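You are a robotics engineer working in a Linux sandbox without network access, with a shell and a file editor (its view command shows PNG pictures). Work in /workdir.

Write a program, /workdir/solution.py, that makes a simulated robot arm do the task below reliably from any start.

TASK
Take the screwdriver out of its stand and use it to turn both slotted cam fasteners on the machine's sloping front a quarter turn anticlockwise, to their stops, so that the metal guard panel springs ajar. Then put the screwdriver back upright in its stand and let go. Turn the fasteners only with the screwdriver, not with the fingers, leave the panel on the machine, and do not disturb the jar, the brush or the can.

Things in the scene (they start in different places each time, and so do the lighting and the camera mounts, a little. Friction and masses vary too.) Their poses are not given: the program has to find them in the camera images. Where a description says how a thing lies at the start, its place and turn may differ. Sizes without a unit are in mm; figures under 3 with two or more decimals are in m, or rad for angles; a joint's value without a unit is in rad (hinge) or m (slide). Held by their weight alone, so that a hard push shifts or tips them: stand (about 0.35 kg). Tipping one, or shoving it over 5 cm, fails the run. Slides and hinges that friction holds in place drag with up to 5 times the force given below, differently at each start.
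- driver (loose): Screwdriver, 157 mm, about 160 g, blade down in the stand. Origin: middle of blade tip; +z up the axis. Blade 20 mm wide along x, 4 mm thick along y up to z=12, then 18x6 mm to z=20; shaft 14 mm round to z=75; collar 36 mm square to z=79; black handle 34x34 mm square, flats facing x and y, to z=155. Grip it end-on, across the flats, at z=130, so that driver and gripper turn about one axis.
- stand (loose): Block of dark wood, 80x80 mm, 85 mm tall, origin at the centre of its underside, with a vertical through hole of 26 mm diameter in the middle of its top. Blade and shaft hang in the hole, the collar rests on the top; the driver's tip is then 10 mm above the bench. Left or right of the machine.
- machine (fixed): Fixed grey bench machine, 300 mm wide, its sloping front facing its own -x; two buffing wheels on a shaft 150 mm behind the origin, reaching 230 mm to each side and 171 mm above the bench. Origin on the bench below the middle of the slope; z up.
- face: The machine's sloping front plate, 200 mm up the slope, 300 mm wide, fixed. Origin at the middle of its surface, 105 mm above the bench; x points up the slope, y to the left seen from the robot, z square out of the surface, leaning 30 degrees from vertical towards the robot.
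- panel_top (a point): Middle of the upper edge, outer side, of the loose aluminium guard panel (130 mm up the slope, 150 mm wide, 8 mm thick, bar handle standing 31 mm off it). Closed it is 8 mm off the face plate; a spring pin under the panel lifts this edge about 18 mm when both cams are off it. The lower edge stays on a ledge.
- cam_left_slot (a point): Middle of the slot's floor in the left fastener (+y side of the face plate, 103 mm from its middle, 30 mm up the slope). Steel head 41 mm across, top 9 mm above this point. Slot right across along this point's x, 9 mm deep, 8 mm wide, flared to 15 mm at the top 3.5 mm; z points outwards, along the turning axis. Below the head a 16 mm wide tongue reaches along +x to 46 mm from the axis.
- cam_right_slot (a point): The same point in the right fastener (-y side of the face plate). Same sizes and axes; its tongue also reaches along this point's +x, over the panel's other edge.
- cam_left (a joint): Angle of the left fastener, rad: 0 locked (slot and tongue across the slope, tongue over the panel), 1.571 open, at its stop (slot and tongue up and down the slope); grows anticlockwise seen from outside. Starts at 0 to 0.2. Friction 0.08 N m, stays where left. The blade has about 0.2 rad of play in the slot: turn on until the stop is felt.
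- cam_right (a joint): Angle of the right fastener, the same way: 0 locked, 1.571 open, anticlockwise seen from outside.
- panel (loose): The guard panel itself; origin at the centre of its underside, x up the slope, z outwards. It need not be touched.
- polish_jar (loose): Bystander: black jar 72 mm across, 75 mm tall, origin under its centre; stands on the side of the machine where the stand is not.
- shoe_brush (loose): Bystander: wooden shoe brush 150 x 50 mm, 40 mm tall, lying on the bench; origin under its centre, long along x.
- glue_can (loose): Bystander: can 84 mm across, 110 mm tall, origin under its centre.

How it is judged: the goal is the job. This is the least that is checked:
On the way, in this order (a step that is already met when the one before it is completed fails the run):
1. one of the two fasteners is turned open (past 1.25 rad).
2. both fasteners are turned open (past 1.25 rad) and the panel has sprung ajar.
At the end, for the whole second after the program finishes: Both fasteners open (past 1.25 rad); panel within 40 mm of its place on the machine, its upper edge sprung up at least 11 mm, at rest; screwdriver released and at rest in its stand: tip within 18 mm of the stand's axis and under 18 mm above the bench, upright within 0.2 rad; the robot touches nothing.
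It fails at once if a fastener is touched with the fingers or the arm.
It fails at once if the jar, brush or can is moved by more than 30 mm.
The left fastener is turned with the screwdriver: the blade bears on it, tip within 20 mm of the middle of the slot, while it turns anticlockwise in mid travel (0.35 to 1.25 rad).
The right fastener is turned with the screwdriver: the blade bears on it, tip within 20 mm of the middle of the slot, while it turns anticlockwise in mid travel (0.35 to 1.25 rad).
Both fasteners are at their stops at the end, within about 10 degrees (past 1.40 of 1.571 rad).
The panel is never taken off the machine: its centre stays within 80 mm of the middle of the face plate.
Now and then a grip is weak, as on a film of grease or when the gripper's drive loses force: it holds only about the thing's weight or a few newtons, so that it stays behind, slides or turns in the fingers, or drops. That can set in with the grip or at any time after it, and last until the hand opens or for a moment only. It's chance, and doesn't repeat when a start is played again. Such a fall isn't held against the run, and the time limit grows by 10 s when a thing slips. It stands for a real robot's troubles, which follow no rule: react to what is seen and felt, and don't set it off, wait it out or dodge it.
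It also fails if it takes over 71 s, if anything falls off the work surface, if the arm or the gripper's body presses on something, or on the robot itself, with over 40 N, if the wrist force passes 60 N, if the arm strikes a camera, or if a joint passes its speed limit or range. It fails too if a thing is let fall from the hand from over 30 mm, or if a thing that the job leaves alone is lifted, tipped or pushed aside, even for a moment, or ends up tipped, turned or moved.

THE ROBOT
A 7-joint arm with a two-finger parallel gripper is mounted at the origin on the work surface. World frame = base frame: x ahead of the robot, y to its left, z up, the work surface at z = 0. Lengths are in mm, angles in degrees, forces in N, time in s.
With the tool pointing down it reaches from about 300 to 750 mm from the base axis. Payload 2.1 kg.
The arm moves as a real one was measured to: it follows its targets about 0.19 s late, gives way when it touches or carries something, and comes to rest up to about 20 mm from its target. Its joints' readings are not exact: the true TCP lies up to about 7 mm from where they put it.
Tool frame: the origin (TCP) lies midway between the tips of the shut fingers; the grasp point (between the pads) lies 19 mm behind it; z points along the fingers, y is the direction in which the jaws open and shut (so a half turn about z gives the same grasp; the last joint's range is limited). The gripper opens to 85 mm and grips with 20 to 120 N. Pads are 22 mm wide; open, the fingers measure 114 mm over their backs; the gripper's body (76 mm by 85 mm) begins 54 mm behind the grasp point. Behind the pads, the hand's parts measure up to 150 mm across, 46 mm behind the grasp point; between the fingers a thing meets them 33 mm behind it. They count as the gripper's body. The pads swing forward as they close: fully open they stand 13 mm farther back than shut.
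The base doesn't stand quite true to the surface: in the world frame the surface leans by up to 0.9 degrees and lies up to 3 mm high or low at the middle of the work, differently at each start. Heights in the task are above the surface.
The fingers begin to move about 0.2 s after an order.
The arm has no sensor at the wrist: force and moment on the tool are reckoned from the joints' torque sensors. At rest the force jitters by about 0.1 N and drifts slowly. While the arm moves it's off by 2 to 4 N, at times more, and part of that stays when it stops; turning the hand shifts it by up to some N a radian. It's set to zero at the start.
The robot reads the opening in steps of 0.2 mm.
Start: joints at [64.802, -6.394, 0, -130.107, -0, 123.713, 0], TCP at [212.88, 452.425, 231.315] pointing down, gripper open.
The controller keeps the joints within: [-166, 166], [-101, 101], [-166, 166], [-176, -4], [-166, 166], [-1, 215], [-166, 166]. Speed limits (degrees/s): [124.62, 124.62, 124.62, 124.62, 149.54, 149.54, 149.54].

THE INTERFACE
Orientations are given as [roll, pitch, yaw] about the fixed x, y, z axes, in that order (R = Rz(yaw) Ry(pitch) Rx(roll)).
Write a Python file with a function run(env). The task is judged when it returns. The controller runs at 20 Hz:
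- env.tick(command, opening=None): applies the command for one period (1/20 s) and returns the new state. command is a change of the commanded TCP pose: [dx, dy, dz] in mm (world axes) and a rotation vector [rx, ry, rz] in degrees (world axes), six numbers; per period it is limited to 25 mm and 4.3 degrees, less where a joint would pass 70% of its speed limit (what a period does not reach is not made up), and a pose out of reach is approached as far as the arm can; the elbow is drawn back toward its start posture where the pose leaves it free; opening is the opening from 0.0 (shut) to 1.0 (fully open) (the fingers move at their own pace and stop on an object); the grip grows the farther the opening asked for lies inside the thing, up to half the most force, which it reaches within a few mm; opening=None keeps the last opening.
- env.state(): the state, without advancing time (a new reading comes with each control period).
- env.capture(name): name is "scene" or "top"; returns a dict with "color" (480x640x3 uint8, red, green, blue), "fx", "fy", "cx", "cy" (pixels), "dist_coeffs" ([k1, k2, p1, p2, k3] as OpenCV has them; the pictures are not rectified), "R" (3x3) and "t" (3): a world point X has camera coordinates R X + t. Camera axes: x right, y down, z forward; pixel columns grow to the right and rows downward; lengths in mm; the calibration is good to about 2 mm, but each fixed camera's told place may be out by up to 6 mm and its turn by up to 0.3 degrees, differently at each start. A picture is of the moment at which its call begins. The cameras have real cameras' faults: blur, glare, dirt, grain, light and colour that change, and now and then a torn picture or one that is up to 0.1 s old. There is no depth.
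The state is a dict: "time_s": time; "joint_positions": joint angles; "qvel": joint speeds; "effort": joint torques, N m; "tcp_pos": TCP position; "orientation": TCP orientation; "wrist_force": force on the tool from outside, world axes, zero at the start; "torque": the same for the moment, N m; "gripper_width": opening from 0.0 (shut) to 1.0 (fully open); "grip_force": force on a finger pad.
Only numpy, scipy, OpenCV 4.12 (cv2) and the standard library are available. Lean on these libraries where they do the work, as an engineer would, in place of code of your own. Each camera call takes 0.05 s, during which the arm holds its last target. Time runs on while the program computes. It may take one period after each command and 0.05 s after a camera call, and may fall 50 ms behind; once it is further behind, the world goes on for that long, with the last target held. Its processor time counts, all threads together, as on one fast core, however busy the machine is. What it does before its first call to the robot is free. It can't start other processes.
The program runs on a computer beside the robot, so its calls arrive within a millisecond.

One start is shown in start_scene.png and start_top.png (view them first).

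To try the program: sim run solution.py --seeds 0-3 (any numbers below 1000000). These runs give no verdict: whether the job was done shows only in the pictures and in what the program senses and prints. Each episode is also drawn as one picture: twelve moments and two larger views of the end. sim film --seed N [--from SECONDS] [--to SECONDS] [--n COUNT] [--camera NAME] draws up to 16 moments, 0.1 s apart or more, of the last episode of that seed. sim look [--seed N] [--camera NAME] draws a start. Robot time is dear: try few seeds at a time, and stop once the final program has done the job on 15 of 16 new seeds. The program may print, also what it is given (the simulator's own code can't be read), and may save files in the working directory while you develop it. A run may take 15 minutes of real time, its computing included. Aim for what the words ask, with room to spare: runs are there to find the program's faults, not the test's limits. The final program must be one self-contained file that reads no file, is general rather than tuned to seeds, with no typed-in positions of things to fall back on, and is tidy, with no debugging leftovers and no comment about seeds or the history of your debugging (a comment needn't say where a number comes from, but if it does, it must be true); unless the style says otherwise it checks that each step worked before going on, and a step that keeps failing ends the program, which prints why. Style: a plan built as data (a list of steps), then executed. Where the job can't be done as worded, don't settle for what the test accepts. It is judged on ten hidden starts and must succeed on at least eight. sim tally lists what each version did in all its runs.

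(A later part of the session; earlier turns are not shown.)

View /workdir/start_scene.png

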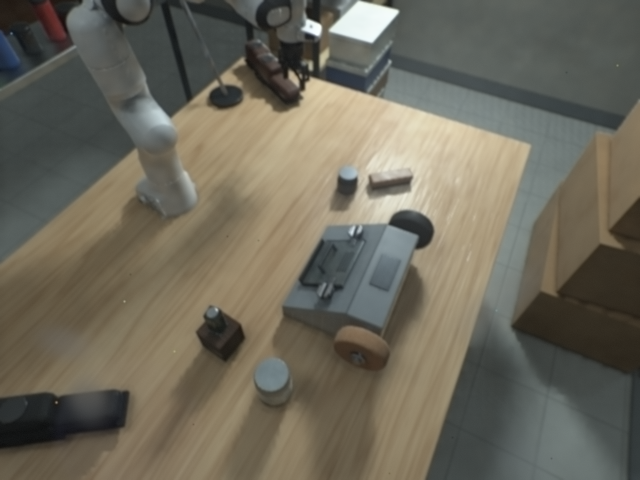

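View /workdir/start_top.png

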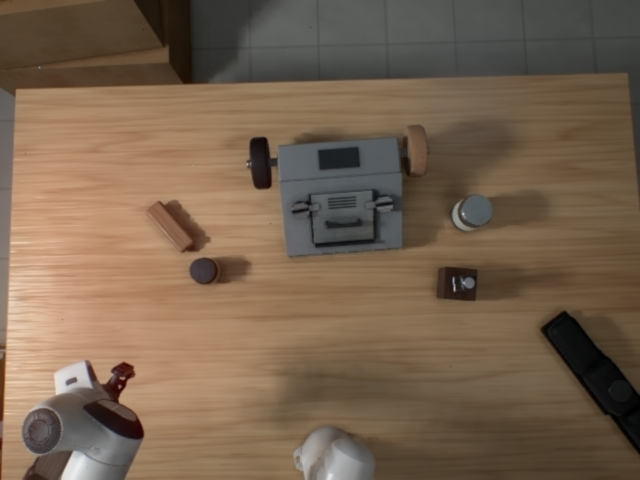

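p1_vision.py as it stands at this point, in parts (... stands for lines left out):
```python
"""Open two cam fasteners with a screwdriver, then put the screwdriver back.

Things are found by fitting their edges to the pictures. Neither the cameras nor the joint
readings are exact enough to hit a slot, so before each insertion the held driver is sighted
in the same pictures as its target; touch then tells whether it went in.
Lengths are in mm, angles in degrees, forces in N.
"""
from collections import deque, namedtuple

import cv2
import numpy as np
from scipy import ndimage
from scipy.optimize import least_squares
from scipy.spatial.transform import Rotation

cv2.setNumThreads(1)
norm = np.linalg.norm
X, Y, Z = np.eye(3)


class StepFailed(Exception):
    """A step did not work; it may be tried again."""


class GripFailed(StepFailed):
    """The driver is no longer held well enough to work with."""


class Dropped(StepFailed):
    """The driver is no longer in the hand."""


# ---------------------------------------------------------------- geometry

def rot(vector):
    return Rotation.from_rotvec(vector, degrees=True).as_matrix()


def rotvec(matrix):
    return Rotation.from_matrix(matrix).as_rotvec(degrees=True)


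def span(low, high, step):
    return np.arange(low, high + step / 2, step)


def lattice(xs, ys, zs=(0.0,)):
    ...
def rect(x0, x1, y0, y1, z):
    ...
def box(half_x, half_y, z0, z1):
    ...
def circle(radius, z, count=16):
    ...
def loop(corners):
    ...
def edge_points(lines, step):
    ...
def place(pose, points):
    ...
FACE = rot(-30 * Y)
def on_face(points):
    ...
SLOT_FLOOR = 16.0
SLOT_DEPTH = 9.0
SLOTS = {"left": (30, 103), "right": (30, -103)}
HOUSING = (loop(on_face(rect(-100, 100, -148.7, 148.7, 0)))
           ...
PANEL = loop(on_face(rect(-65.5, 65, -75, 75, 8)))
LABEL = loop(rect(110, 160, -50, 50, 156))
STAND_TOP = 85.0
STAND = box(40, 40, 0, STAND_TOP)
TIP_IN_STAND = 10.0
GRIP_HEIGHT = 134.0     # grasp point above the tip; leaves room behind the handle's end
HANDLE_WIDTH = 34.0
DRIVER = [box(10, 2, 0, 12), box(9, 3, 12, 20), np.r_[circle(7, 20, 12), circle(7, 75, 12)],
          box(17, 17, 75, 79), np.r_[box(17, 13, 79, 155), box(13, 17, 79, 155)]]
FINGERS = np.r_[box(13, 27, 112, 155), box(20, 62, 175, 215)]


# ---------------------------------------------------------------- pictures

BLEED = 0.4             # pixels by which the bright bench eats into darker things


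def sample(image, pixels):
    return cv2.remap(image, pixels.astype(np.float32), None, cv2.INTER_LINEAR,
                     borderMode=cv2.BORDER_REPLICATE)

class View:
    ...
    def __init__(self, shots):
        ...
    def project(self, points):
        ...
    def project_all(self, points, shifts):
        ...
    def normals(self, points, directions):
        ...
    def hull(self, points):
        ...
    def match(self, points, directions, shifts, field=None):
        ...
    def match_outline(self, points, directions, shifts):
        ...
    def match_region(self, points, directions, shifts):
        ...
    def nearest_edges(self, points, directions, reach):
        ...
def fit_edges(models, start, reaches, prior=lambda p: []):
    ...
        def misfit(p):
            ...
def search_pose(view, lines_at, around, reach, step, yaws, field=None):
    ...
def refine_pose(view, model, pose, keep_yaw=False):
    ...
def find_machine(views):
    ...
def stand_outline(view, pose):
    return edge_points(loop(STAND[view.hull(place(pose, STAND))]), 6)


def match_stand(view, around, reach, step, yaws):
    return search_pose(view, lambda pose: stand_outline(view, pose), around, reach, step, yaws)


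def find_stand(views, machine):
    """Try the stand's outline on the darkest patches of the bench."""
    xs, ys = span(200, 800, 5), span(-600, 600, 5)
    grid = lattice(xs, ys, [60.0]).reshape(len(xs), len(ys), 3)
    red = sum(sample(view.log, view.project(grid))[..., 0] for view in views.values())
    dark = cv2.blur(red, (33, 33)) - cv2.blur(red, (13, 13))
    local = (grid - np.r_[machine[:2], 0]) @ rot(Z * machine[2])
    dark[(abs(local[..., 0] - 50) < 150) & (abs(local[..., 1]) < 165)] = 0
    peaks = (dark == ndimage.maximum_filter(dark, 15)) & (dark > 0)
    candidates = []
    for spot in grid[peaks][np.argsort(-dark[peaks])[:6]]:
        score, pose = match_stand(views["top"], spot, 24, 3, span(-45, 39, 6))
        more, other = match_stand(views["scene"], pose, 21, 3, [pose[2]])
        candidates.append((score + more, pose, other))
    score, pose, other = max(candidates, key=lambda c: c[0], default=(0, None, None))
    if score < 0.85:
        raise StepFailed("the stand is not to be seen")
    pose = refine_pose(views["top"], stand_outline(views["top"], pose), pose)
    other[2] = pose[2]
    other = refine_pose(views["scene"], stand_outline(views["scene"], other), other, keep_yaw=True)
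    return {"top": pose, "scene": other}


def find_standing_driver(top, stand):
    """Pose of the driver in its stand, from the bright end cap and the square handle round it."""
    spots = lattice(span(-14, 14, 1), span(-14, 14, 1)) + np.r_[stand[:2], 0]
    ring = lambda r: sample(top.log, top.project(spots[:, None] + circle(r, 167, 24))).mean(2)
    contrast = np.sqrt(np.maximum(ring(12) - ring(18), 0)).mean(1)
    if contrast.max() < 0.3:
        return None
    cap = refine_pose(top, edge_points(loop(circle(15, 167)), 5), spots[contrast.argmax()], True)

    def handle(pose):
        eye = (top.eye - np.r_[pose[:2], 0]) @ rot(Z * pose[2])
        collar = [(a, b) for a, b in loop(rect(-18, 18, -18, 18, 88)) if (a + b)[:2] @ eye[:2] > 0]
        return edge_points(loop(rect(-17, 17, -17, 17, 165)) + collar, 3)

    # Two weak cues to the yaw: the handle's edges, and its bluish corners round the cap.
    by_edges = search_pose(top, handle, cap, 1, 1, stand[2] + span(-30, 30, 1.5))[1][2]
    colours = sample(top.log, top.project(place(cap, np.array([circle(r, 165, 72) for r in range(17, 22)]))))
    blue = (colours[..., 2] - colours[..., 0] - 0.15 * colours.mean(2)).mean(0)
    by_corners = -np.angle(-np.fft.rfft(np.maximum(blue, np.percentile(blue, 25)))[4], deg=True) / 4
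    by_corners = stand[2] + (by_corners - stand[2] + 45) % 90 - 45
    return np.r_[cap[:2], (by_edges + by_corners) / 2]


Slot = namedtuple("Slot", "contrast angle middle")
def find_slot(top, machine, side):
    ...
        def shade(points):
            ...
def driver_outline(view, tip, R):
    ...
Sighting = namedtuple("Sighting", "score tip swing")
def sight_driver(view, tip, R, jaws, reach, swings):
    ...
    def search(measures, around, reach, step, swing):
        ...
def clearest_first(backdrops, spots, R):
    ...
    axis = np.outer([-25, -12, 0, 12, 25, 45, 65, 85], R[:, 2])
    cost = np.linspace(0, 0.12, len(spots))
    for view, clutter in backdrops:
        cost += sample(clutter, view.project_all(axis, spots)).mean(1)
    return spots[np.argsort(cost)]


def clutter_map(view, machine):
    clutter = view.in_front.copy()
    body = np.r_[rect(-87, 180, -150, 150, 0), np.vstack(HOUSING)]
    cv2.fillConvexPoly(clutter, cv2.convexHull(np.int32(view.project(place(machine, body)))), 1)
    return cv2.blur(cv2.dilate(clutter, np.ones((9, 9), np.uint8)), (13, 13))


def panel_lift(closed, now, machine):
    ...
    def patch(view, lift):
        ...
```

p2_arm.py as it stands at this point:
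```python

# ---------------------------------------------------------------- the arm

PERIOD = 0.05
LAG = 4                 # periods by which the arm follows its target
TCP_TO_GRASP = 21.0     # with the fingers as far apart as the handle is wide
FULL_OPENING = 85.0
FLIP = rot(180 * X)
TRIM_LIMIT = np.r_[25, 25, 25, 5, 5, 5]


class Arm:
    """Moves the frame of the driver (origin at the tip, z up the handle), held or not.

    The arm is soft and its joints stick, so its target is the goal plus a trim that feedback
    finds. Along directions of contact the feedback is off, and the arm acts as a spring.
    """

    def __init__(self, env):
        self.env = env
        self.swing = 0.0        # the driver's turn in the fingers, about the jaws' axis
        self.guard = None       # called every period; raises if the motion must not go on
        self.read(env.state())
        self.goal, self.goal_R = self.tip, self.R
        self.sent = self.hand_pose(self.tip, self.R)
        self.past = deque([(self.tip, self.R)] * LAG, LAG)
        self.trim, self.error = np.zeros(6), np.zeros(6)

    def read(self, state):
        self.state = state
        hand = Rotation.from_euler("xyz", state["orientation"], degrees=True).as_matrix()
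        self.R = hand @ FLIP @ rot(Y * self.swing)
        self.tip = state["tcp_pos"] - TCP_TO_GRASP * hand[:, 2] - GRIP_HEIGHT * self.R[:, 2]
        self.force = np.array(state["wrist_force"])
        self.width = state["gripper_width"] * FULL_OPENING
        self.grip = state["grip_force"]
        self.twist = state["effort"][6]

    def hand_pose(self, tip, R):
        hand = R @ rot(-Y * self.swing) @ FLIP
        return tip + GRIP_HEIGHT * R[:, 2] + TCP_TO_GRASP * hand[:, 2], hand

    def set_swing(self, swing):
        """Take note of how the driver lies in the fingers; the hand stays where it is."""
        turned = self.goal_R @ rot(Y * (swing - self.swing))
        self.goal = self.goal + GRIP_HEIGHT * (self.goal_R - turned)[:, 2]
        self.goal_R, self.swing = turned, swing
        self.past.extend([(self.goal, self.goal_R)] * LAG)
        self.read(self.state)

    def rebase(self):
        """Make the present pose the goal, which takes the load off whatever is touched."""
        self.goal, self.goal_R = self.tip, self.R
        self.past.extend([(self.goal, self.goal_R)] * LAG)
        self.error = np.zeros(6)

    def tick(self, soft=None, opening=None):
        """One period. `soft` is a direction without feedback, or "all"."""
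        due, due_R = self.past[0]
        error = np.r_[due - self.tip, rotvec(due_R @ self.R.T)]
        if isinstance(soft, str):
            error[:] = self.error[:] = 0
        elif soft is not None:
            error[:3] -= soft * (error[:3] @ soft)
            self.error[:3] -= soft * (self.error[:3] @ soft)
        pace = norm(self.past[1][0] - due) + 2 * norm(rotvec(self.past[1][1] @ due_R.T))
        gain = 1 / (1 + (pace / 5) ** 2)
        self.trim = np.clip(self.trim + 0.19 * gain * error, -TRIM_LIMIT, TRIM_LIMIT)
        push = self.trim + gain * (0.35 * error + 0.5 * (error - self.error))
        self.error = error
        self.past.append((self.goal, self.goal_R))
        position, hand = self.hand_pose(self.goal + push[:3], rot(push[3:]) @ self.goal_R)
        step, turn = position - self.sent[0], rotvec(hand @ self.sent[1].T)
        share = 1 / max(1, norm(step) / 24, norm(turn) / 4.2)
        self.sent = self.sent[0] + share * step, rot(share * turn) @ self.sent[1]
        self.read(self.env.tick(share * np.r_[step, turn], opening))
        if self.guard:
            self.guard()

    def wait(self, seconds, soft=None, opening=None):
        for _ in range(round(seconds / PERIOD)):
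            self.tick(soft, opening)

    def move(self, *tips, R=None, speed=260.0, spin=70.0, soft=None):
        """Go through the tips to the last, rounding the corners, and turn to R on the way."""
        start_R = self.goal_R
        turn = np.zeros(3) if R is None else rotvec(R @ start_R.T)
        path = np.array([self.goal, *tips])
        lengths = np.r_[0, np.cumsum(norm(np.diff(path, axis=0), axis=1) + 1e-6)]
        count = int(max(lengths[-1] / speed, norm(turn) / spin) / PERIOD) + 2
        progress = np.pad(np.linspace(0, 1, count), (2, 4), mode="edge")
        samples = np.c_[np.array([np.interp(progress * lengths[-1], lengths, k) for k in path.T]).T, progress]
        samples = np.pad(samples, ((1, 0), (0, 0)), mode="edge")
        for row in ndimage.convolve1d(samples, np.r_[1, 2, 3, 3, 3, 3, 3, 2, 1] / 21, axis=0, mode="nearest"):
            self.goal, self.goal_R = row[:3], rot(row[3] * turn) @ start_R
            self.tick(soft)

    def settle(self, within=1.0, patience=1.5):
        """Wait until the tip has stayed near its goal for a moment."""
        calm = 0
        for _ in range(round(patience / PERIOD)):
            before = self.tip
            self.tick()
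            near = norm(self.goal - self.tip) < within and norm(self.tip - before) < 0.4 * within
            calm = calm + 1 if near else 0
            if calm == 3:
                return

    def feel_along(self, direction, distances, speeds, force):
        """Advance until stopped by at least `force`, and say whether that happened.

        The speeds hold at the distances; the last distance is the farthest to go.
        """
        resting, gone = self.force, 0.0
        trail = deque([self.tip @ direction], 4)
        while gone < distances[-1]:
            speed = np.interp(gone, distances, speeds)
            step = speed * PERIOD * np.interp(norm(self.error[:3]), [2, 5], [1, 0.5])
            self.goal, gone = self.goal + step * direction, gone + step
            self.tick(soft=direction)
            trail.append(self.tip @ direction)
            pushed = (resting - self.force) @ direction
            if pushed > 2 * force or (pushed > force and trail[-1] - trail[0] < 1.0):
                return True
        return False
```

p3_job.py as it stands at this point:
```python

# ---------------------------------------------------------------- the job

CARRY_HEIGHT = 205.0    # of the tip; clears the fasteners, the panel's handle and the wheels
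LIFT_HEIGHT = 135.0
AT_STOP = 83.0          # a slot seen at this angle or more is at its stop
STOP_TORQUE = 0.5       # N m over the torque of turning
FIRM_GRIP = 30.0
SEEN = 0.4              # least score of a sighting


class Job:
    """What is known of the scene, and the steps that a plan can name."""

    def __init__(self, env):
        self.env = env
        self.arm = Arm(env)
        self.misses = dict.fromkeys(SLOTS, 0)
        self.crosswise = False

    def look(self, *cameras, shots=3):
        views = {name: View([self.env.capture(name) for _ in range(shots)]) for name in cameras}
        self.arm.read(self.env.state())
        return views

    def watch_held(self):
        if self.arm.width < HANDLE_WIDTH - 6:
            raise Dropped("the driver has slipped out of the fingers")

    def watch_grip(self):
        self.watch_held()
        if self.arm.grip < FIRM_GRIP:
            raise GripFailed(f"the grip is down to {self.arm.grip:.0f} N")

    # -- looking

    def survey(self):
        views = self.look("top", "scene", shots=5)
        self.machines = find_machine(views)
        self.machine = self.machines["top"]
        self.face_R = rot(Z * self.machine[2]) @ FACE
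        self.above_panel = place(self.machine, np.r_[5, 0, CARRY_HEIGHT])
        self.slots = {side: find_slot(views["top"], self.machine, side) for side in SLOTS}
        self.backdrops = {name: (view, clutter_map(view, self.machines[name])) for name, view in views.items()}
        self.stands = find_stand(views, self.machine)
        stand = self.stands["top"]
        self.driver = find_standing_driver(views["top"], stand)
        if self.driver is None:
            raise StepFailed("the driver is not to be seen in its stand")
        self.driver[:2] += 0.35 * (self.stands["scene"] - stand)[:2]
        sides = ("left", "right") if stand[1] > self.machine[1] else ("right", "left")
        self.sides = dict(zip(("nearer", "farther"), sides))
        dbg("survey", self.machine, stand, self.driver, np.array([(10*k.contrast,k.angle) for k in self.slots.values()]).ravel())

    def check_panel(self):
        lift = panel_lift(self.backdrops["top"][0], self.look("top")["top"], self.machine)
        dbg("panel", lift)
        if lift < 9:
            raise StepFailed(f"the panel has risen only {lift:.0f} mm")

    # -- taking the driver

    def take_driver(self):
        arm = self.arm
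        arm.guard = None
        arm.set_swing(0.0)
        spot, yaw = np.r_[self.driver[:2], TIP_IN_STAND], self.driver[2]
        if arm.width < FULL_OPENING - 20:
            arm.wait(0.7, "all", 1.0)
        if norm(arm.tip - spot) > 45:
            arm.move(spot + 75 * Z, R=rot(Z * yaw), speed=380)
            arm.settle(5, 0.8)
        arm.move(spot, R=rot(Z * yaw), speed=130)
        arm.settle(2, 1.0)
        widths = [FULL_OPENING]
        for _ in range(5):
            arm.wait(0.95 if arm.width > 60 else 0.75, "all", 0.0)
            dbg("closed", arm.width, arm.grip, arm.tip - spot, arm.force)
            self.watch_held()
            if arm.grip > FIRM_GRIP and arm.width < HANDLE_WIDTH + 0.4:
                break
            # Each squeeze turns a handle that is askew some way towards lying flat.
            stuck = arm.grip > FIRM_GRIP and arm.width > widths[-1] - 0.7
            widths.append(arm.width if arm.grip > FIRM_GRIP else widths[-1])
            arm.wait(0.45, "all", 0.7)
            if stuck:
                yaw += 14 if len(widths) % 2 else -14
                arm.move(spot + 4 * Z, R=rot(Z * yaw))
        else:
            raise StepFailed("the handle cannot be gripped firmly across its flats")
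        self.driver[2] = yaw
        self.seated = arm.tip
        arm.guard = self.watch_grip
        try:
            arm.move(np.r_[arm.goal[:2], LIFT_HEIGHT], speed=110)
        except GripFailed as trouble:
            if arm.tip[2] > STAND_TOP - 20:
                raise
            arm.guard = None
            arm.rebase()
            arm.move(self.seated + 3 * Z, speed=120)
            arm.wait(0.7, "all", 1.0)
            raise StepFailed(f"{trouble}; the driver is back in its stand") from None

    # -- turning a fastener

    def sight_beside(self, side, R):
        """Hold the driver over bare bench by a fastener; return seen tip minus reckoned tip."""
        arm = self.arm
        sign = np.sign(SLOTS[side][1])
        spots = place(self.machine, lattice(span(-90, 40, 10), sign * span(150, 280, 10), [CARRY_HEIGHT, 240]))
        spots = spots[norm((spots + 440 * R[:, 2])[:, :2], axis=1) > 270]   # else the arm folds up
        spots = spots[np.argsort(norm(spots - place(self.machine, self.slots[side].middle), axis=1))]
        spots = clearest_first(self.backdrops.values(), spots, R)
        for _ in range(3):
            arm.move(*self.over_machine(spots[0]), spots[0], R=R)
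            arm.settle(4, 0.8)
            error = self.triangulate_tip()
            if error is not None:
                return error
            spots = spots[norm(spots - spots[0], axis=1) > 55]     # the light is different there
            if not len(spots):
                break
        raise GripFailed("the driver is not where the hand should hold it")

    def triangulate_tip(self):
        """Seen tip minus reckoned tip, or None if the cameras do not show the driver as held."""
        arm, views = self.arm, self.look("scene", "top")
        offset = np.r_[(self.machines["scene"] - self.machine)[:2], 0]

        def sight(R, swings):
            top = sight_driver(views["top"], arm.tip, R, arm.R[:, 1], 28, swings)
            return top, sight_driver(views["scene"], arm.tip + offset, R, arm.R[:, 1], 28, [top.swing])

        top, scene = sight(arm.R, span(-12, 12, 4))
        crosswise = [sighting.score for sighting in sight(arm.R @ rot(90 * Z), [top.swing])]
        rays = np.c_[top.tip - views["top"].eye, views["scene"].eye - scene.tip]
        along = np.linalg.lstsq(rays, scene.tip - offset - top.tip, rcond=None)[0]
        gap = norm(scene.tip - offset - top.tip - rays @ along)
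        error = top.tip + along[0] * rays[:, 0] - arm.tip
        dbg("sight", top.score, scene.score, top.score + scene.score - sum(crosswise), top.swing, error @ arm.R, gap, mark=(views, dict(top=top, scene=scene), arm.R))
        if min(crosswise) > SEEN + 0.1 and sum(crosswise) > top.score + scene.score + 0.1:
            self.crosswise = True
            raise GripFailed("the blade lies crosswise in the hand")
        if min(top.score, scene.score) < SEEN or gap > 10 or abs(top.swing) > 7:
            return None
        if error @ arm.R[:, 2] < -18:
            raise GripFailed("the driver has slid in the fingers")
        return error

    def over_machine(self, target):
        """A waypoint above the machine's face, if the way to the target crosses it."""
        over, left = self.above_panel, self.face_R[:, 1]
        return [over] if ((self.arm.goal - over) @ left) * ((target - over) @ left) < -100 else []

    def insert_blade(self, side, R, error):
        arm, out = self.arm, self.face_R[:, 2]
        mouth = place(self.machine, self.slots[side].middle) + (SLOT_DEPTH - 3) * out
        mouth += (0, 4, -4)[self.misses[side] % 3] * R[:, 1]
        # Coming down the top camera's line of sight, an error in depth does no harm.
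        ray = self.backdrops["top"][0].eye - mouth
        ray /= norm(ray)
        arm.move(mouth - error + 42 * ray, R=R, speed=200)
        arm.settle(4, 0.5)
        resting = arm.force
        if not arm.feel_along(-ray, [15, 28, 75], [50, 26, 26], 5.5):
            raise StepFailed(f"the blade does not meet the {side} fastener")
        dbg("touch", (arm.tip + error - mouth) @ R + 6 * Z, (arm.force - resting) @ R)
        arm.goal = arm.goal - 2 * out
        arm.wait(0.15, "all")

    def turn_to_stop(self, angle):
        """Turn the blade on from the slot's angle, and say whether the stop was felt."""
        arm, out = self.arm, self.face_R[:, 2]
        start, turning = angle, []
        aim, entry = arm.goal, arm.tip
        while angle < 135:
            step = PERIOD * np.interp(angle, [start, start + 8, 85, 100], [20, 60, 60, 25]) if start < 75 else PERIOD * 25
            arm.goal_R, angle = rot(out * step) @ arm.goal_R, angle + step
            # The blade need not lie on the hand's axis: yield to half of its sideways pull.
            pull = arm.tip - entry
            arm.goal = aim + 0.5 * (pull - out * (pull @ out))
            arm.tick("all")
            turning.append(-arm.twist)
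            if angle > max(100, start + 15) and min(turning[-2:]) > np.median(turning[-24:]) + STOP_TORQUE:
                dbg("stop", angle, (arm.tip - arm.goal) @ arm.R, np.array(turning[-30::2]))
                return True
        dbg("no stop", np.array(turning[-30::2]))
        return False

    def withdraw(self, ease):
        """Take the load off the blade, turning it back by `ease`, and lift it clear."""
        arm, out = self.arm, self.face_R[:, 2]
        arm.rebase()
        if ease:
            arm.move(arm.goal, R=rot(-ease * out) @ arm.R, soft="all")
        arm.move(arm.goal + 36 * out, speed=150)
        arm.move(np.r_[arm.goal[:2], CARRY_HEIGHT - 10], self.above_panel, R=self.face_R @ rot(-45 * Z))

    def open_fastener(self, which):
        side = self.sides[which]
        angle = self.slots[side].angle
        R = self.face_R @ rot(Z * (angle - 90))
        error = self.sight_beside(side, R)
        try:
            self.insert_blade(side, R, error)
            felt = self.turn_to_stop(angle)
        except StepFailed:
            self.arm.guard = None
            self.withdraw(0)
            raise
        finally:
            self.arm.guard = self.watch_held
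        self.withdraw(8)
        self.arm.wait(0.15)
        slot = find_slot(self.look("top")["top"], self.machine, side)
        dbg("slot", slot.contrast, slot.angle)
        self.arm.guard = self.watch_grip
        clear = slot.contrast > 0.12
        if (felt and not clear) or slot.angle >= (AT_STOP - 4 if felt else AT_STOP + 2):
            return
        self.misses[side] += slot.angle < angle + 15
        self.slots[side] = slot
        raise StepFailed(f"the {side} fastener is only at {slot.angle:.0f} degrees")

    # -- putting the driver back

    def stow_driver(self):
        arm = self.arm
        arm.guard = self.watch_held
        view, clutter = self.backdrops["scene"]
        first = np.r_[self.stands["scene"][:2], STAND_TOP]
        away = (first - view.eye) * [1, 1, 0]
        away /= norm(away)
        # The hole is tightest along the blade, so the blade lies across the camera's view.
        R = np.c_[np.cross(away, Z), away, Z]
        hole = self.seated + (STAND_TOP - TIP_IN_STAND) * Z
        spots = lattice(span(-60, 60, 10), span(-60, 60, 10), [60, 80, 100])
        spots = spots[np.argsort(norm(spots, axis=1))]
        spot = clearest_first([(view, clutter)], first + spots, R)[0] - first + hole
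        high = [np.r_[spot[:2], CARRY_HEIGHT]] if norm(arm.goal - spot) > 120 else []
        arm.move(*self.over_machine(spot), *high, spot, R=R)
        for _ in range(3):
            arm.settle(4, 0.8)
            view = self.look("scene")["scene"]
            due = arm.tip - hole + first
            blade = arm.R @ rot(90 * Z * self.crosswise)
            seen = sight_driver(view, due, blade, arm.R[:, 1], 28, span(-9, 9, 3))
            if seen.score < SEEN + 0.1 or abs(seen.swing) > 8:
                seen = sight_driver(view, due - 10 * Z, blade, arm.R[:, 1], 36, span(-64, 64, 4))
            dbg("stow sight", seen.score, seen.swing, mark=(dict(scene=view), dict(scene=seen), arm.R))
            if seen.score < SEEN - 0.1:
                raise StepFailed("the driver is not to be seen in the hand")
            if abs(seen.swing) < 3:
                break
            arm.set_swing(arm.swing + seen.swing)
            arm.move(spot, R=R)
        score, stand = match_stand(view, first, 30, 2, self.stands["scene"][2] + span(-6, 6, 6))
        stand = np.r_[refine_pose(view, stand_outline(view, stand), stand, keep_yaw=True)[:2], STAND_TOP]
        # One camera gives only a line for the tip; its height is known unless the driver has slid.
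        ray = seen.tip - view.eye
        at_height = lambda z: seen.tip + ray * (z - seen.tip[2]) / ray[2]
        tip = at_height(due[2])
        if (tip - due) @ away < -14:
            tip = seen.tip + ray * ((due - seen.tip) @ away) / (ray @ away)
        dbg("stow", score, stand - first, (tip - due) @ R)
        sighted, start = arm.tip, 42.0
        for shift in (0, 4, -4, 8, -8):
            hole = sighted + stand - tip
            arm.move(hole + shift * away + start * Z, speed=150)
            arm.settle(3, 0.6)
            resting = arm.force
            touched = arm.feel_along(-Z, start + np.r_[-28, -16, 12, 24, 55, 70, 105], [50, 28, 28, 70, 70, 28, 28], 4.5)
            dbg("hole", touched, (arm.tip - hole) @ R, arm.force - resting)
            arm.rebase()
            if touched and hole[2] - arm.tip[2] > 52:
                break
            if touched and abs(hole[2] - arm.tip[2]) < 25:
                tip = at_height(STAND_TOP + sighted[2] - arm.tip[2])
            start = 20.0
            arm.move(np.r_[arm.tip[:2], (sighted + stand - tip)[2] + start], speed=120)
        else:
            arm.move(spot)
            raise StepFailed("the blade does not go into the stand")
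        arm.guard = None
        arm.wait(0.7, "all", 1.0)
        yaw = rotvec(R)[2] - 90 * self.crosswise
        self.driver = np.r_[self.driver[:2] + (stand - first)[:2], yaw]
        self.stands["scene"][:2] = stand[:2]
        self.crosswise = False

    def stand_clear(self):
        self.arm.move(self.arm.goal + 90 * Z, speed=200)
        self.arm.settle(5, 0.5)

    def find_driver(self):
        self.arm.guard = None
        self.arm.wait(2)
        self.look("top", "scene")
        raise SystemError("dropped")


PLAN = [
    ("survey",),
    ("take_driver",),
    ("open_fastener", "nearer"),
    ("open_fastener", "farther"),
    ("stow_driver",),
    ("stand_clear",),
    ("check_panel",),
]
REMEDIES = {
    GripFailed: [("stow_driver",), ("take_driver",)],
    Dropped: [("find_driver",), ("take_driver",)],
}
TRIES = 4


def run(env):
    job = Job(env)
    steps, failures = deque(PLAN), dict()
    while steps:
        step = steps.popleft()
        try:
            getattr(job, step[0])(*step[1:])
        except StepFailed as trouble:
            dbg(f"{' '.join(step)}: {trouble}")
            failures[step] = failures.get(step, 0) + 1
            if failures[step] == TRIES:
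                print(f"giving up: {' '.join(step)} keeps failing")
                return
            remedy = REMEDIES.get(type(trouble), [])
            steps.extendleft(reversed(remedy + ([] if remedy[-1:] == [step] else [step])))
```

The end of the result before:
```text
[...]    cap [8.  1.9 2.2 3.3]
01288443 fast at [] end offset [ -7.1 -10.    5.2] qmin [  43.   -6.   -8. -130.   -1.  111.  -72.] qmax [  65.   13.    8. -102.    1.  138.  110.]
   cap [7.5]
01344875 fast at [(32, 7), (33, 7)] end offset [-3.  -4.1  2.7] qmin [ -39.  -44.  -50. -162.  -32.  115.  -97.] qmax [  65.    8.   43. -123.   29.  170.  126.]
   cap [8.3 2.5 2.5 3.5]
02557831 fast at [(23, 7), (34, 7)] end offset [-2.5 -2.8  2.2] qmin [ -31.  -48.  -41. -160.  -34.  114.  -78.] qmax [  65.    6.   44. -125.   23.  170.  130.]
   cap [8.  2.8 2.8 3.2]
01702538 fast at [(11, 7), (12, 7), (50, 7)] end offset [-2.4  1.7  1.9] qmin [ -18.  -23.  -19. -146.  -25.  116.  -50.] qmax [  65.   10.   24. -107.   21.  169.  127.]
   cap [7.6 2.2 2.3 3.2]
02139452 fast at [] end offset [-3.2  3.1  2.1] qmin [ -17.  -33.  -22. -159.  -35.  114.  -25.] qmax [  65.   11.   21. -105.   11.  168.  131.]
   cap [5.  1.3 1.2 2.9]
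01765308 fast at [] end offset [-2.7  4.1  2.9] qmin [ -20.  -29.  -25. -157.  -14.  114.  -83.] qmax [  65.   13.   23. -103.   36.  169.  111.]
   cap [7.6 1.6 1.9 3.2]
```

```bash
cd /workdir; python3 - <<'E'
s=open('p1_vision.py').read()
a=s.index('class StepFailed');b=s.index('# ---------------------------------------------------------------- geometry')
s=s[:a]+'''class StepFailed(Exception):
    """A step did not work; it may be tried again."""


class WeakGrip(StepFailed):
    """The fingers have lost their force."""


class BadHold(StepFailed):
    """The driver is in the hand, but not held well enough to work with."""


class Dropped(StepFailed):
    """The driver is not in the hand."""


class NotOpen(StepFailed):
    """A fastener that was turned is not at its stop."""


'''+s[b:]
s=s.replace('''    """Pose of the driver in its stand, from the bright end cap and the square handle round it."""''','''    """Contrast of the driver's bright end cap, and the driver's pose in its stand."""''')
s=s.replace('''    if contrast.max() < 0.3:
        return None
''','')
s=s.replace("    return np.r_[cap[:2], (by_edges + by_corners) / 2]","    return contrast.max(), np.r_[cap[:2], (by_edges + by_corners) / 2]")
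s=s.replace("BLEED = 0.4 ","BLEED = 0.5 ")
s=s.replace('''def find_stand(views''','''def refind_stand(view, pose):
    """The stand's pose now, or the old one if the stand is hidden."""
    score, found = match_stand(view, pose, 30, 2, pose[2] + span(-12, 12, 6))
    return refine_pose(view, stand_outline(view, found), found, keep_yaw=True) if score > 0.4 else pose


def find_stand(views''')
s=s.replace('''def clutter_map(view, machine):
''','''def clutter_map(view, machine):
    """1 at and near whatever is not bare bench, else 0."""
''')
open('p1_vision.py','w').write(s)
s=open('p2_arm.py').read()
s=s.replace("TRIM_LIMIT = np.r_[25, 25, 25, 5, 5, 5]","TRIM_LIMIT = np.r_[25, 25, 25, 5, 5, 8]")
s=s.replace('''        progress = np.pad(np.linspace(0, 1, count), (2, 4), mode="edge")
        samples = np.c_[np.array([np.interp(progress * lengths[-1], lengths, k) for k in path.T]).T, progress]
        samples = np.pad(samples, ((1, 0), (0, 0)), mode="edge")
        for row in ndimage.convolve1d(samples, np.r_[1, 2, 3, 3, 3, 3, 3, 2, 1] / 21, axis=0, mode="nearest"):
''','''        progress = np.pad(np.linspace(0, 1, count), (2, 4), mode="edge")
        rows = np.column_stack([np.interp(progress * lengths[-1], lengths, k) for k in path.T] + [progress])
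        for row in ndimage.convolve1d(rows, EASING, axis=0, mode="nearest"):
''')
s=s.replace("FLIP = ","EASING = np.r_[1, 2, 3, 3, 3, 3, 3, 2, 1] / 21\nFLIP = ",1)
s=s.replace('''        gain = 1 / (1 + (pace / 5) ** 2)
''','''        gain = 1 / (1 + (pace / 5) ** 2)     # at speed the error is mostly lag: leave it be
''')
s=s.replace("spin=70.0","spin=68.0").replace("def settle(self, within=1.0, patience=1.5):","def settle(self, within, patience):")
open('p2_arm.py','w').write(s)
E
cat > p3_job.py <<'E'

# ---------------------------------------------------------------- the job

CARRY_HEIGHT = 205.0    # of the tip; clears the fasteners, the panel's handle and the wheels
LIFT_HEIGHT = 135.0
AT_STOP = 83.0          # a slot seen at this angle or more is at its stop
STOP_TORQUE = 0.5       # N m over the torque of turning
FIRM_GRIP = 30.0
SEEN = 0.4              # least score of a sighting


def other_spots(spots):
    """The spots that are far enough from the first for the light on the driver to differ."""
    return spots[norm(spots - spots[0], axis=1) > 45]


class Job:
    """What is known of the scene, and the steps that the plan can name."""

    def __init__(self, env):
        self.env = env
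        self.arm = Arm(env)
        self.misses = dict.fromkeys(SLOTS, 0)
        self.touched = set()        # fasteners whose slots have not been seen since
        self.stop_felt = False
        self.crosswise = False      # the blade lies along the jaws' axis

    def look(self, *cameras, shots=3):
        views = {name: View([self.env.capture(name) for _ in range(shots)]) for name in cameras}
        self.arm.read(self.env.state())
        return views

    def watch_held(self):
        if self.arm.width < HANDLE_WIDTH - 6:
            raise Dropped("the driver is not between the fingers")

    def watch_grip(self):
        self.watch_held()
        if self.arm.grip < FIRM_GRIP:
            raise WeakGrip(f"the grip is down to {self.arm.grip:.0f} N")

    def check_grip(self):
        self.watch_held()
        if self.arm.grip < FIRM_GRIP:
            raise BadHold("the grip is still weak")

    # -- looking at the scene

    def survey(self):
        views = self.look("top", "scene", shots=5)
        self.machines = find_machine(views)
        self.machine = self.machines["top"]
        self.face_R = rot(Z * self.machine[2]) @ FACE
        self.above_panel = place(self.machine, np.r_[5, 0, CARRY_HEIGHT])
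        self.slots = {side: find_slot(views["top"], self.machine, side) for side in SLOTS}
        self.backdrops = {name: (view, clutter_map(view, self.machines[name]))
                          for name, view in views.items()}
        self.stands = find_stand(views, self.machine)
        self.locate_driver(views["top"], 0.25)
        on_left = self.stands["top"][1] > self.machine[1]
        self.sides = {"nearer": "left" if on_left else "right", "farther": "right" if on_left else "left"}
        dbg("survey", self.machine, self.stands["top"], self.driver, np.array([(10*k.contrast,k.angle) for k in self.slots.values()]).ravel())

    def locate_driver(self, top, least_contrast):
        contrast, self.driver = find_standing_driver(top, self.stands["top"])
        dbg("cap", contrast, self.driver - self.stands["top"])
        if contrast < least_contrast:
            raise StepFailed("the driver is not standing in its stand")
        # The top camera gets the greater say in where the stand is.
        self.driver[:2] += 0.35 * (self.stands["scene"] - self.stands["top"])[:2]

    def check_driver_in_stand(self):
        views = self.look("top", "scene")
        self.stands = {name: refind_stand(view, self.stands[name]) for name, view in views.items()}
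        dbg("stand", self.stands["top"])
        self.locate_driver(views["top"], 0.38)

    def check_panel(self):
        lift = panel_lift(self.backdrops["top"][0], self.look("top")["top"], self.machine)
        dbg("panel", lift)
        if lift < 9:
            raise StepFailed(f"the panel has risen only {lift:.0f} mm")

    # -- taking the driver

    def take_driver(self):
        arm = self.arm
        arm.guard = None
        arm.set_swing(0.0)
        spot, R = np.r_[self.driver[:2], TIP_IN_STAND], rot(Z * self.driver[2])
        if norm(arm.tip - spot) > 45:
            arm.move(spot + 75 * Z, R=R, speed=380)
            arm.settle(5, 0.8)
        arm.move(spot, R=R, speed=130)
        arm.settle(2, 0.8)
        self.grip_handle()
        self.seated = arm.tip
        arm.guard = self.watch_grip
        try:
            arm.move(np.r_[arm.goal[:2], LIFT_HEIGHT], speed=130)
        except (WeakGrip, Dropped) as trouble:
            if arm.tip[2] > STAND_TOP - 15:
                self.left_stand = trouble
                raise
            arm.guard = None
            arm.rebase()
            if isinstance(trouble, WeakGrip):
                arm.move(self.seated + 3 * Z, speed=130)
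            arm.wait(0.7, "all", 1.0)
            raise StepFailed(f"{trouble}; the driver has stayed in its stand") from None

    def grip_handle(self):
        """Close until the grip is firm and the opening shows the flats lying on the pads."""
        arm = self.arm
        allowed, before, twists = HANDLE_WIDTH + 0.4, FULL_OPENING, iter((14, -28, 14))
        for _ in range(5):
            arm.wait(0.45 if arm.width > 65 else 0.3, arm.R[:, 1], 0.0)
            arm.wait(0.5, "all")
            dbg("closed", arm.width, arm.grip, arm.tip - arm.goal, arm.force)
            self.watch_held()
            firm, width = arm.grip > FIRM_GRIP, arm.width
            if firm and width < allowed:
                return
            arm.wait(0.45, "all", 0.7)
            if firm:
                # Each squeeze turns a handle that is askew some way towards lying flat.
                if width > before - 0.7:
                    arm.move(arm.goal + 2 * Z, R=rot(Z * next(twists, 0)) @ arm.goal_R)
                allowed, before = HANDLE_WIDTH + 1.4, width
        raise StepFailed("the handle cannot be gripped firmly across its flats")

    # -- turning a fastener

    def turn_fastener(self, which):
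        arm, side = self.arm, self.sides[which]
        if side in self.touched and self.is_open(side):
            return
        arm.guard = self.watch_grip
        angle = self.slots[side].angle
        R = self.face_R @ rot(Z * (angle - 90))
        error = self.sight_beside(side, R)
        mouth, ray = self.approach_slot(side, R, error)
        self.touched.add(side)
        self.stop_felt = False
        try:
            if not arm.feel_along(-ray, [15, 28, 75], [50, 26, 26], 5.5):
                raise StepFailed(f"the blade does not meet the {side} fastener")
            dbg("touch", (arm.tip + error - mouth) @ R + 6 * Z)
            self.stop_felt = self.turn_to_stop(angle)
        except StepFailed:
            self.withdraw()
            raise
        self.withdraw()

    def check_fastener(self, which):
        side = self.sides[which]
        if side in self.touched:
            self.is_open(side)
        if self.slots[side].angle < AT_STOP:
            raise NotOpen(f"the {side} fastener is only at {self.slots[side].angle:.0f} degrees")

    def is_open(self, side):
        """Look at a slot from over the panel, where the hand hides neither fastener."""
        arm = self.arm
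        arm.move(np.r_[arm.goal[:2], max(arm.goal[2], CARRY_HEIGHT - 10)], self.above_panel,
                 R=self.face_R @ rot(-35 * Z))
        arm.wait(0.15)
        slot = find_slot(self.look("top")["top"], self.machine, side)
        dbg("slot", slot.contrast, slot.angle)
        if self.stop_felt and (slot.contrast < 0.12 or slot.angle > AT_STOP - 5):
            slot = slot._replace(angle=90.0)
        self.misses[side] += slot.angle < self.slots[side].angle + 15
        self.slots[side] = slot
        self.touched.discard(side)
        return slot.angle >= AT_STOP

    def over_machine(self, target):
        """A waypoint above the panel, if the way to the target crosses the machine."""
        over, left = self.above_panel, self.face_R[:, 1]
        return [over] if ((self.arm.goal - over) @ left) * ((target - over) @ left) < -100 else []

    def sight_beside(self, side, R):
        """Hold the driver over bare bench by a fastener; return seen tip minus reckoned tip."""
        ys = np.sign(SLOTS[side][1]) * span(150, 280, 10)
        spots = place(self.machine, lattice(span(-90, 40, 10), ys, [CARRY_HEIGHT, 240]))
        spots = spots[norm((spots + 440 * R[:, 2])[:, :2], axis=1) > 270]   # wrist clear of the base
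        spots = spots[np.argsort(norm(spots - place(self.machine, self.slots[side].middle), axis=1))]
        spots = clearest_first(self.backdrops.values(), spots, R)
        for _ in range(3):
            self.arm.move(*self.over_machine(spots[0]), spots[0], R=R)
            self.arm.settle(4, 0.8)
            error = self.triangulate_tip()
            if error is not None:
                return error
            spots = other_spots(spots)
        raise BadHold("the driver is not where the hand should hold it")

    def triangulate_tip(self):
        """Seen tip minus reckoned tip, or None if the cameras do not show the driver as held."""
        arm, views = self.arm, self.look("scene", "top")
        offset = np.r_[(self.machines["scene"] - self.machine)[:2], 0]

        def sight(R, swings):
            top = sight_driver(views["top"], arm.tip, R, arm.R[:, 1], 28, swings)
            return top, sight_driver(views["scene"], arm.tip + offset, R, arm.R[:, 1], 28, [top.swing])

        top, scene = sight(arm.R, span(-12, 12, 4))
        crosswise = [sighting.score for sighting in sight(arm.R @ rot(90 * Z), [0])]
        rays = np.c_[top.tip - views["top"].eye, views["scene"].eye - scene.tip]
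        apart = scene.tip - offset - top.tip
        along = np.linalg.lstsq(rays, apart, rcond=None)[0]
        error = top.tip + along[0] * rays[:, 0] - arm.tip
        dbg("sight", top.score, scene.score, top.score + scene.score - sum(crosswise), top.swing, error @ arm.R, norm(apart - rays @ along), mark=(views, dict(top=top, scene=scene), arm.R))
        if min(crosswise) > SEEN + 0.1 and sum(crosswise) > top.score + scene.score + 0.1:
            self.crosswise = True
            raise BadHold("the blade lies crosswise in the hand")
        if min(top.score, scene.score) < SEEN or norm(apart - rays @ along) > 10 or abs(top.swing) > 7:
            return None
        if error @ arm.R[:, 2] < -18:
            raise BadHold("the driver has slid in the fingers")
        return error

    def approach_slot(self, side, R, error):
        """Go to the top camera's line of sight to the slot: on it an error in depth is harmless."""
        mouth = place(self.machine, self.slots[side].middle) + (SLOT_DEPTH - 3) * R[:, 2]
        mouth += (0, 4, -4)[self.misses[side] % 3] * R[:, 1]
        ray = self.backdrops["top"][0].eye - mouth
        ray /= norm(ray)
        self.arm.move(mouth - error + 42 * ray, R=R, speed=230)
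        self.arm.settle(4, 0.5)
        return mouth, ray

    def turn_to_stop(self, start):
        """Turn the blade on from the slot's angle, and say whether the stop was felt."""
        arm, out = self.arm, self.face_R[:, 2]
        aim, entry = arm.goal - 2 * out, arm.tip
        angle, torques = start, []
        while angle < 135:
            step = PERIOD * min(np.interp(angle - start, [0, 8], [15, 65]), np.interp(angle, [85, 100], [65, 25]))
            # The blade need not lie on the hand's axis: yield to half of its sideways pull.
            pull = arm.tip - entry
            arm.goal = aim + 0.5 * (pull - out * (pull @ out))
            arm.goal_R, angle = rot(out * step) @ arm.goal_R, angle + step
            arm.tick("all")
            torques.append(-arm.twist)
            if angle > max(100, start + 20) and min(torques[-2:]) > np.median(torques[-24:]) + STOP_TORQUE:
                dbg("stop", angle, (arm.tip - arm.goal) @ arm.R, np.array(torques[-16::2]))
                return True
        dbg("no stop", np.array(torques[-30::2]))
        return False

    def withdraw(self):
        """Take the load off the blade, within its play in the slot, and lift it clear."""
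        arm, out = self.arm, self.face_R[:, 2]
        arm.guard = None
        arm.rebase()
        if self.stop_felt:
            arm.move(arm.goal, R=rot(-8 * out) @ arm.R, soft="all")
        arm.move(arm.goal + 40 * out, speed=150)

    # -- putting the driver back

    def stow_driver(self):
        arm = self.arm
        arm.guard = self.watch_held
        before = np.r_[self.stands["scene"][:2], STAND_TOP]
        away = (before - self.backdrops["scene"][0].eye) * [1, 1, 0]
        away /= norm(away)
        # The hole is tightest along the blade, so the blade lies across the camera's view.
        R = np.c_[np.cross(away, Z), away, Z]
        to_arm = self.seated + (STAND_TOP - TIP_IN_STAND) * Z - before
        view, seen = self.sight_over_stand(before, to_arm, R)
        pose = refind_stand(view, self.stands["scene"])
        stand = np.r_[pose[:2], STAND_TOP]
        # One camera gives only a line for the tip; its height is known unless the driver has slid.
        sighted, ray = arm.tip, seen - view.eye
        on_ray = lambda point, normal: seen + ray * ((point - seen) @ normal) / (ray @ normal)
        tip = on_ray(sighted - to_arm, Z)
        if (tip - sighted + to_arm) @ away < -14:
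            tip = on_ray(sighted - to_arm, away)
        dbg("stow", stand - before, (tip - sighted + to_arm) @ R)
        height = 42.0
        for shift in (0, 4, -4, 8, -8):
            hole = sighted + stand - tip
            arm.move(hole + shift * away + height * Z, speed=170)
            arm.settle(3, 0.6)
            touched = arm.feel_along(-Z, height + np.r_[-28, -16, 12, 24, 58, 72, 115],
                                     [50, 28, 28, 75, 75, 28, 28], 4.5)
            arm.rebase()
            depth = hole[2] - arm.tip[2]
            dbg("hole", touched, (arm.tip - hole) @ R)
            if touched and depth > 55:      # the collar is on the stand
                break
            if touched and abs(depth) > 8 and depth < 25:       # the top is not where it was thought
                tip = on_ray((STAND_TOP + sighted[2] - arm.tip[2]) * Z, Z)
            height = 20.0
            arm.move(np.r_[arm.tip[:2], (sighted + stand - tip)[2] + height], speed=120)
        else:
            raise StepFailed("the blade does not go into the stand")
        arm.guard = None
        arm.wait(0.65, "all", 1.0)
        self.driver = np.r_[arm.tip[:2], rotvec(R)[2] - 90 * self.crosswise]
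        self.stands["scene"], self.crosswise = pose, False

    def sight_over_stand(self, stand, to_arm, R):
        """Hold the driver upright near the stand; return the scene view and the tip as seen."""
        arm = self.arm
        spots = lattice(span(-60, 60, 10), span(-60, 60, 10), [60, 80, 100])
        spots = stand + spots[np.argsort(norm(spots, axis=1))]
        spots = clearest_first([self.backdrops["scene"]], spots, R) + to_arm
        if norm(arm.goal - spots[0]) > 120:
            way = [np.r_[arm.goal[:2], max(arm.goal[2], CARRY_HEIGHT - 10)], *self.over_machine(spots[0]),
                   np.r_[spots[0, :2], CARRY_HEIGHT]]
        else:
            way = [np.r_[arm.goal[:2], max(arm.goal[2], LIFT_HEIGHT)]]
        arm.move(*way, spots[0], R=R)
        for _ in range(4):
            arm.settle(4, 0.8)
            view = self.look("scene")["scene"]
            due, blade = arm.tip - to_arm, arm.R @ rot(90 * Z * self.crosswise)
            seen = sight_driver(view, due, blade, arm.R[:, 1], 28, span(-9, 9, 3))
            if seen.score < SEEN + 0.1 or abs(seen.swing) > 8:
                seen = sight_driver(view, due - 10 * Z, blade, arm.R[:, 1], 36, span(-64, 64, 4))
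            dbg("stow sight", seen.score, seen.swing, mark=(dict(scene=view), dict(scene=seen), arm.R))
            if seen.score < SEEN:
                spots = other_spots(spots)
            elif abs(seen.swing) > 3:
                arm.set_swing(arm.swing + seen.swing)
            else:
                return view, seen.tip
            arm.move(spots[0], R=R)
        raise StepFailed("the driver cannot be seen upright in the hand")

    def stand_clear(self):
        """Take the open hand up and to where it hides neither the stand nor the machine."""
        arm, stand = self.arm, self.stands["top"]
        arm.guard = None
        arm.set_swing(0.0)
        if arm.width < HANDLE_WIDTH:
            arm.wait(0.7, "all", 1.0)
        height = max(arm.goal[2], LIFT_HEIGHT - 15)
        aside = np.r_[stand[0] - 130, stand[1] + 90 * np.sign(stand[1]), height]
        arm.move(np.r_[arm.goal[:2], height], aside, R=rot(Z * self.driver[2]))
        arm.wait(0.3)


# ---------------------------------------------------------------- the plan

PLAN = [
    ("survey",),
    ("take_driver",),
    ("turn_fastener", "nearer"),
    ("check_fastener", "nearer"),
    ("turn_fastener", "farther"),
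    ("check_fastener", "farther"),
    ("stow_driver",),
    ("stand_clear",),
    ("check_driver_in_stand",),
    ("check_panel",),
]
# What to do, for each kind of trouble, before the step that failed is tried again.
REMEDIES = {
    WeakGrip: [("check_grip",)],
    BadHold: [("stow_driver",), ("take_driver",)],
    Dropped: [("stand_clear",), ("check_driver_in_stand",), ("take_driver",)],
    NotOpen: [("turn_fastener",)],
}
TRIES = 4


def run(env):
    job = Job(env)
    steps, failures = deque(PLAN), Counter()
    while steps:
        step = steps.popleft()
        name, *arguments = step
        try:
            getattr(job, name)(*arguments)
        except StepFailed as trouble:
            job.arm.guard = None
            failures[step] += 1
            print(f"{' '.join(step)}: {trouble}")
            if failures[step] == TRIES:
                print(f"Giving up: {' '.join(step)} has failed {TRIES} times.")
                return
            steps.extendleft(reversed(remedy(step, trouble)))
    print("Both fasteners are at their stops, the panel is ajar and the driver is in its stand.")
E
python3 - <<'E'
s=open('/workdir/p3_job.py').read()
# lifting clear of the stand is its own step, so that trouble after it does not repeat the grasp
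s=s.replace('''        arm.guard = self.watch_grip
        try:
            arm.move(np.r_[arm.goal[:2], LIFT_HEIGHT], speed=130)
        except (WeakGrip, Dropped) as trouble:
            if arm.tip[2] > STAND_TOP - 15:
                self.left_stand = trouble
                raise
            arm.guard = None
''','''        clear = np.r_[arm.goal[:2], LIFT_HEIGHT]
        # While the blade is in the hole, a failing grip is answered by putting the driver down.
        arm.guard = lambda: arm.tip[2] < STAND_TOP - 20 and self.watch_grip()
        try:
            arm.move(clear, speed=130)
        except (WeakGrip, Dropped) as trouble:
            arm.guard = None
''').replace("        clear = np.r_[arm.goal[:2], LIFT_HEIGHT]\n","").replace("arm.move(clear, speed=130)","arm.move(np.r_[arm.goal[:2], LIFT_HEIGHT], speed=130)")
s=s.replace('''REMEDIES = {
    WeakGrip: [("check_grip",)],
    BadHold: [("stow_driver",), ("take_driver",)],
    Dropped: [("stand_clear",), ("check_driver_in_stand",), ("take_driver",)],
    NotOpen: [("turn_fastener",)],
}''','''REMEDIES = {
    WeakGrip: [("check_grip",)],
    BadHold: [("stow_driver",), ("take_driver",)],
    Dropped: [("stand_clear",), ("check_driver_in_stand",), ("take_driver",)],
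    NotOpen: [("turn_fastener", "nearer"), ("turn_fastener", "farther")],
}''')
s=s.replace('''    NotOpen: [("turn_fastener", "nearer"), ("turn_fastener", "farther")],
''','')
s=s.replace('''    ("check_fastener", "nearer"),
''','').replace('''    ("check_fastener", "farther"),
''','').replace('("turn_fastener",','("open_fastener",')
a=s.index("    def check_fastener");b=s.index("    def is_open")
s=s[:a]+s[b:]
s=s.replace("def turn_fastener","def open_fastener")
s=s.replace('''            raise
        self.withdraw()
''','''            raise
        self.withdraw()
        if not self.is_open(side):
            raise StepFailed(f"the {side} fastener is only at {self.slots[side].angle:.0f} degrees")
''')
s=s.replace('''        if self.stop_felt and (slot.contrast < 0.12 or slot.angle > AT_STOP - 5):
            slot = slot._replace(angle=90.0)
''','')
s=s.replace('''        return slot.angle >= AT_STOP
''','''        if self.stop_felt:
            return slot.angle >= AT_STOP - 4 or slot.contrast < 0.12    # glare can hide the slot
        return slot.angle >= AT_STOP
''').replace("AT_STOP = 83.0 ","AT_STOP = 85.0 ")
s=s.replace('''        name, *arguments = step
        try:
            getattr(job, name)(*arguments)
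''','''        try:
            getattr(job, step[0])(*step[1:])
''')
s=s.replace('''            steps.extendleft(reversed(remedy(step, trouble)))
''','''            remedy = REMEDIES.get(type(trouble), [])
            steps.extendleft(reversed([first for first in remedy if first != step] + [step]))
''')
s=s.replace('''        mouth, ray = self.approach_slot(side, R, error)
''','''        ray = self.approach_slot(side, R, error)
''').replace("        return mouth, ray\n","        return ray\n").replace("(arm.tip + error - mouth) @ R + 6 * Z","(arm.tip + error - place(self.machine, self.slots[side].middle)) @ R")
open('/workdir/p3_job.py','w').write(s)
s=open('/workdir/p1_vision.py').read()
s=s.replace('''class NotOpen(StepFailed):
    """A fastener that was turned is not at its stop."""


''','').replace("import deque, namedtuple","import Counter, deque, namedtuple")
open('/workdir/p1_vision.py','w').write(s)
E
cat > mk.sh <<'E'
cat p1_vision.py p2_arm.py p3_job.py harness.py > dev.py
cat p1_vision.py p2_arm.py p3_job.py | grep -v '^ *dbg(' > solution.py
E
sh mk.sh; sim run dev.py --seeds 20-23
```

```text
seed 20: ran (41.99 s, 0.49 s of it while the program computed)
  peaks (forces smoothed over 0.04 s; joint_speed as a share of its limit): {'wrist_N': 14.86, 'joint_speed': 0.62}
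  printed:
      0.0 cap 0.87 [ -1.2   1.8 -20.9]
      0.0 survey [588.2  16.1   1.2] [ 408.8 -297.3  -15.3] [ 408.4 -294.4  -36.2] [ 8.1  3.5  7.7 11. ]
      6.4 closed 33.16 59.6 [5.7 1.8 1.1] [ 6.4 -4.6 -0.8]
      9.5 sight 0.77 0.78 0.29 0.5 [ 0.8 -2.2  6.4] 4.71
     13.6 touch [1.5 4.3 4. ]
     16.0 stop 119.49 [13.  -1.2 15.7] [0.2 0.2 0.5 0.4 0.5 0.5 0.6 1. ]
     18.4 slot 0.89 89.0
     20.4 sight 0.74 0.8 0.36 0.0 [ 2.4 -5.1  6.1] 2.29
     24.5 touch [-0.5  1.   0.6]
     27.0 stop 119.12 [10.9 -4.  21.4] [0.2 0.2 0.2 0.2 0.2 0.2 0.5 0.9]
     29.4 slot 0.94 89.0
     32.5 stow sight 0.72 -1.0
     32.5 stow [-0.1  0.1  0. ] [ 6.3 -2.9  0. ]
     37.8 hole True [  0.4  -1.6 -75.5]
     40.2 stand [ 408.7 -297.   -15.3]
     40.2 cap 0.86 [ -1.   -0.7 -23.8]
     40.2 panel 17.0
    Both fasteners are at their stops, the panel is ajar and the driver is in its stand.
    rec 01703444
seed 21: ran (43.05 s, 0.6 s of it while the program computed)
  peaks (forces smoothed over 0.04 s; joint_speed as a share of its limit): {'wrist_N': 15.42, 'joint_speed': 0.67}
  printed:
      0.0 cap 0.77 [ 1.3  0.9 -6.4]
      0.0 survey [610.3   4.   -9.4] [ 433.2 -285.3    6.6] [ 431.5 -285.1    0.1] [8.  6.5 8.8 6.5]
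      6.8 closed 33.16 59.37 [ 2.7 -3.6  0.5] [ 0.4 -1.7 -1.7]
     10.7 sight 0.67 0.77 0.25 2.0 [-16.9   1.    6. ] 0.32
     14.8 touch [0.5 1.5 2.1]
     17.3 stop 120.26 [14.4  2.3 14.3] [1.  0.7 1.  1.  0.9 1.1 1.3 1.7]
     19.7 slot 0.95 87.5
     21.5 sight 0.79 0.71 0.45 2.0 [-13.9  -0.    8.6] 0.7
     25.6 touch [-0.9  1.3  3. ]
     28.2 stop 121.51 [10.3 -0.4 16.6] [0.5 0.3 0.1 0.4 0.3 0.6 0.9 1.3]
     30.6 slot 0.89 90.5
     33.6 stow sight 0.69 0.5
     33.6 stow [-3.   5.5  0. ] [ 2.8 -0.8  0. ]
     38.9 hole True [  0.4  -1.3 -75.1]
     41.2 stand [ 430.2 -279.9    6.6]
     41.2 cap 0.82 [  2.5   0.9 -28.9]
     41.2 panel 16.0
    Both fasteners are at their stops, the panel is ajar and the driver is in its stand.
    rec 00213272
seed 22: ran (40.28 s, 0.42 s of it while the program computed)
  peaks (forces smoothed over 0.04 s; joint_speed as a share of its limit): {'wrist_N': 13.6, 'joint_speed': 0.61}
  printed:
      0.0 cap 0.77 [ 0.1  0.2 14.4]
      0.0 survey [612.8  -4.3   3.3] [383.9 269.3 -23.1] [382.7 269.8  -8.7] [6.6 8.  8.6 9.5]
      5.2 closed 33.16 60.21 [1.5 4.4 1.4] [-0.2  2.5 -0.2]
      8.5 sight 0.8 0.75 0.46 1.0 [ 6.2 -5.7  3.1] 1.04
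     12.2 touch [-0.7 -0.2 -0.5]
     14.6 stop 118.33 [ 1.3 -5.9 13.3] [0.1 0.3 0.4 0.2 0.5 0.6 0.6 1. ]
     17.0 slot 0.97 90.5
     18.9 sight 0.75 0.79 0.31 0.0 [ 3.9 -1.8  3. ] 0.51
     23.3 touch [ 0.8  2.6 -0. ]
     25.7 stop 117.66 [ 8.6 -4.  18.1] [0.3 0.3 0.3 0.4 0.5 0.5 0.5 1. ]
     28.1 slot 1.21 89.0
     31.0 stow sight 0.53 0.0
     31.0 stow [ 0.8 -0.4  0. ] [6.9 7.3 0. ]
     36.2 hole True [  1.5   0.  -75.6]
     38.5 stand [384.  269.3 -23.1]
     38.5 cap 0.8 [  0.3  -2.  -34.2]
     38.5 panel 16.0
    Both fasteners are at their stops, the panel is ajar and the driver is in its stand.
    rec 02250433
seed 23: ran (4.48 s, 1.18 s of it while the program computed)
  peaks (forces smoothed over 0.04 s; joint_speed as a share of its limit): {'wrist_N': 0.05, 'joint_speed': 0.0}
  printed:
      0.0 cap 0.23 [ 18.7  -2.2 -10.7]
    survey: the driver is not standing in its stand
      0.0 cap 0.23 [ 17.6  -0.6 -13.7]
    survey: the driver is not standing in its stand
      0.0 cap 0.24 [ 14.8 -18.4 -21.5]
    survey: the driver is not standing in its stand
      0.0 cap 0.23 [ 17.6  -1.4 -14.1]
    survey: the driver is not standing in its stand
    Giving up: survey has failed 4 times.
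    rec 00628527
seed 20 drawn, picture: /workdir/pics/film_44_20.png
seed 21 drawn, picture: /workdir/pics/film_44_21.png
seed 22 drawn, picture: /workdir/pics/film_44_22.png
4 run
```

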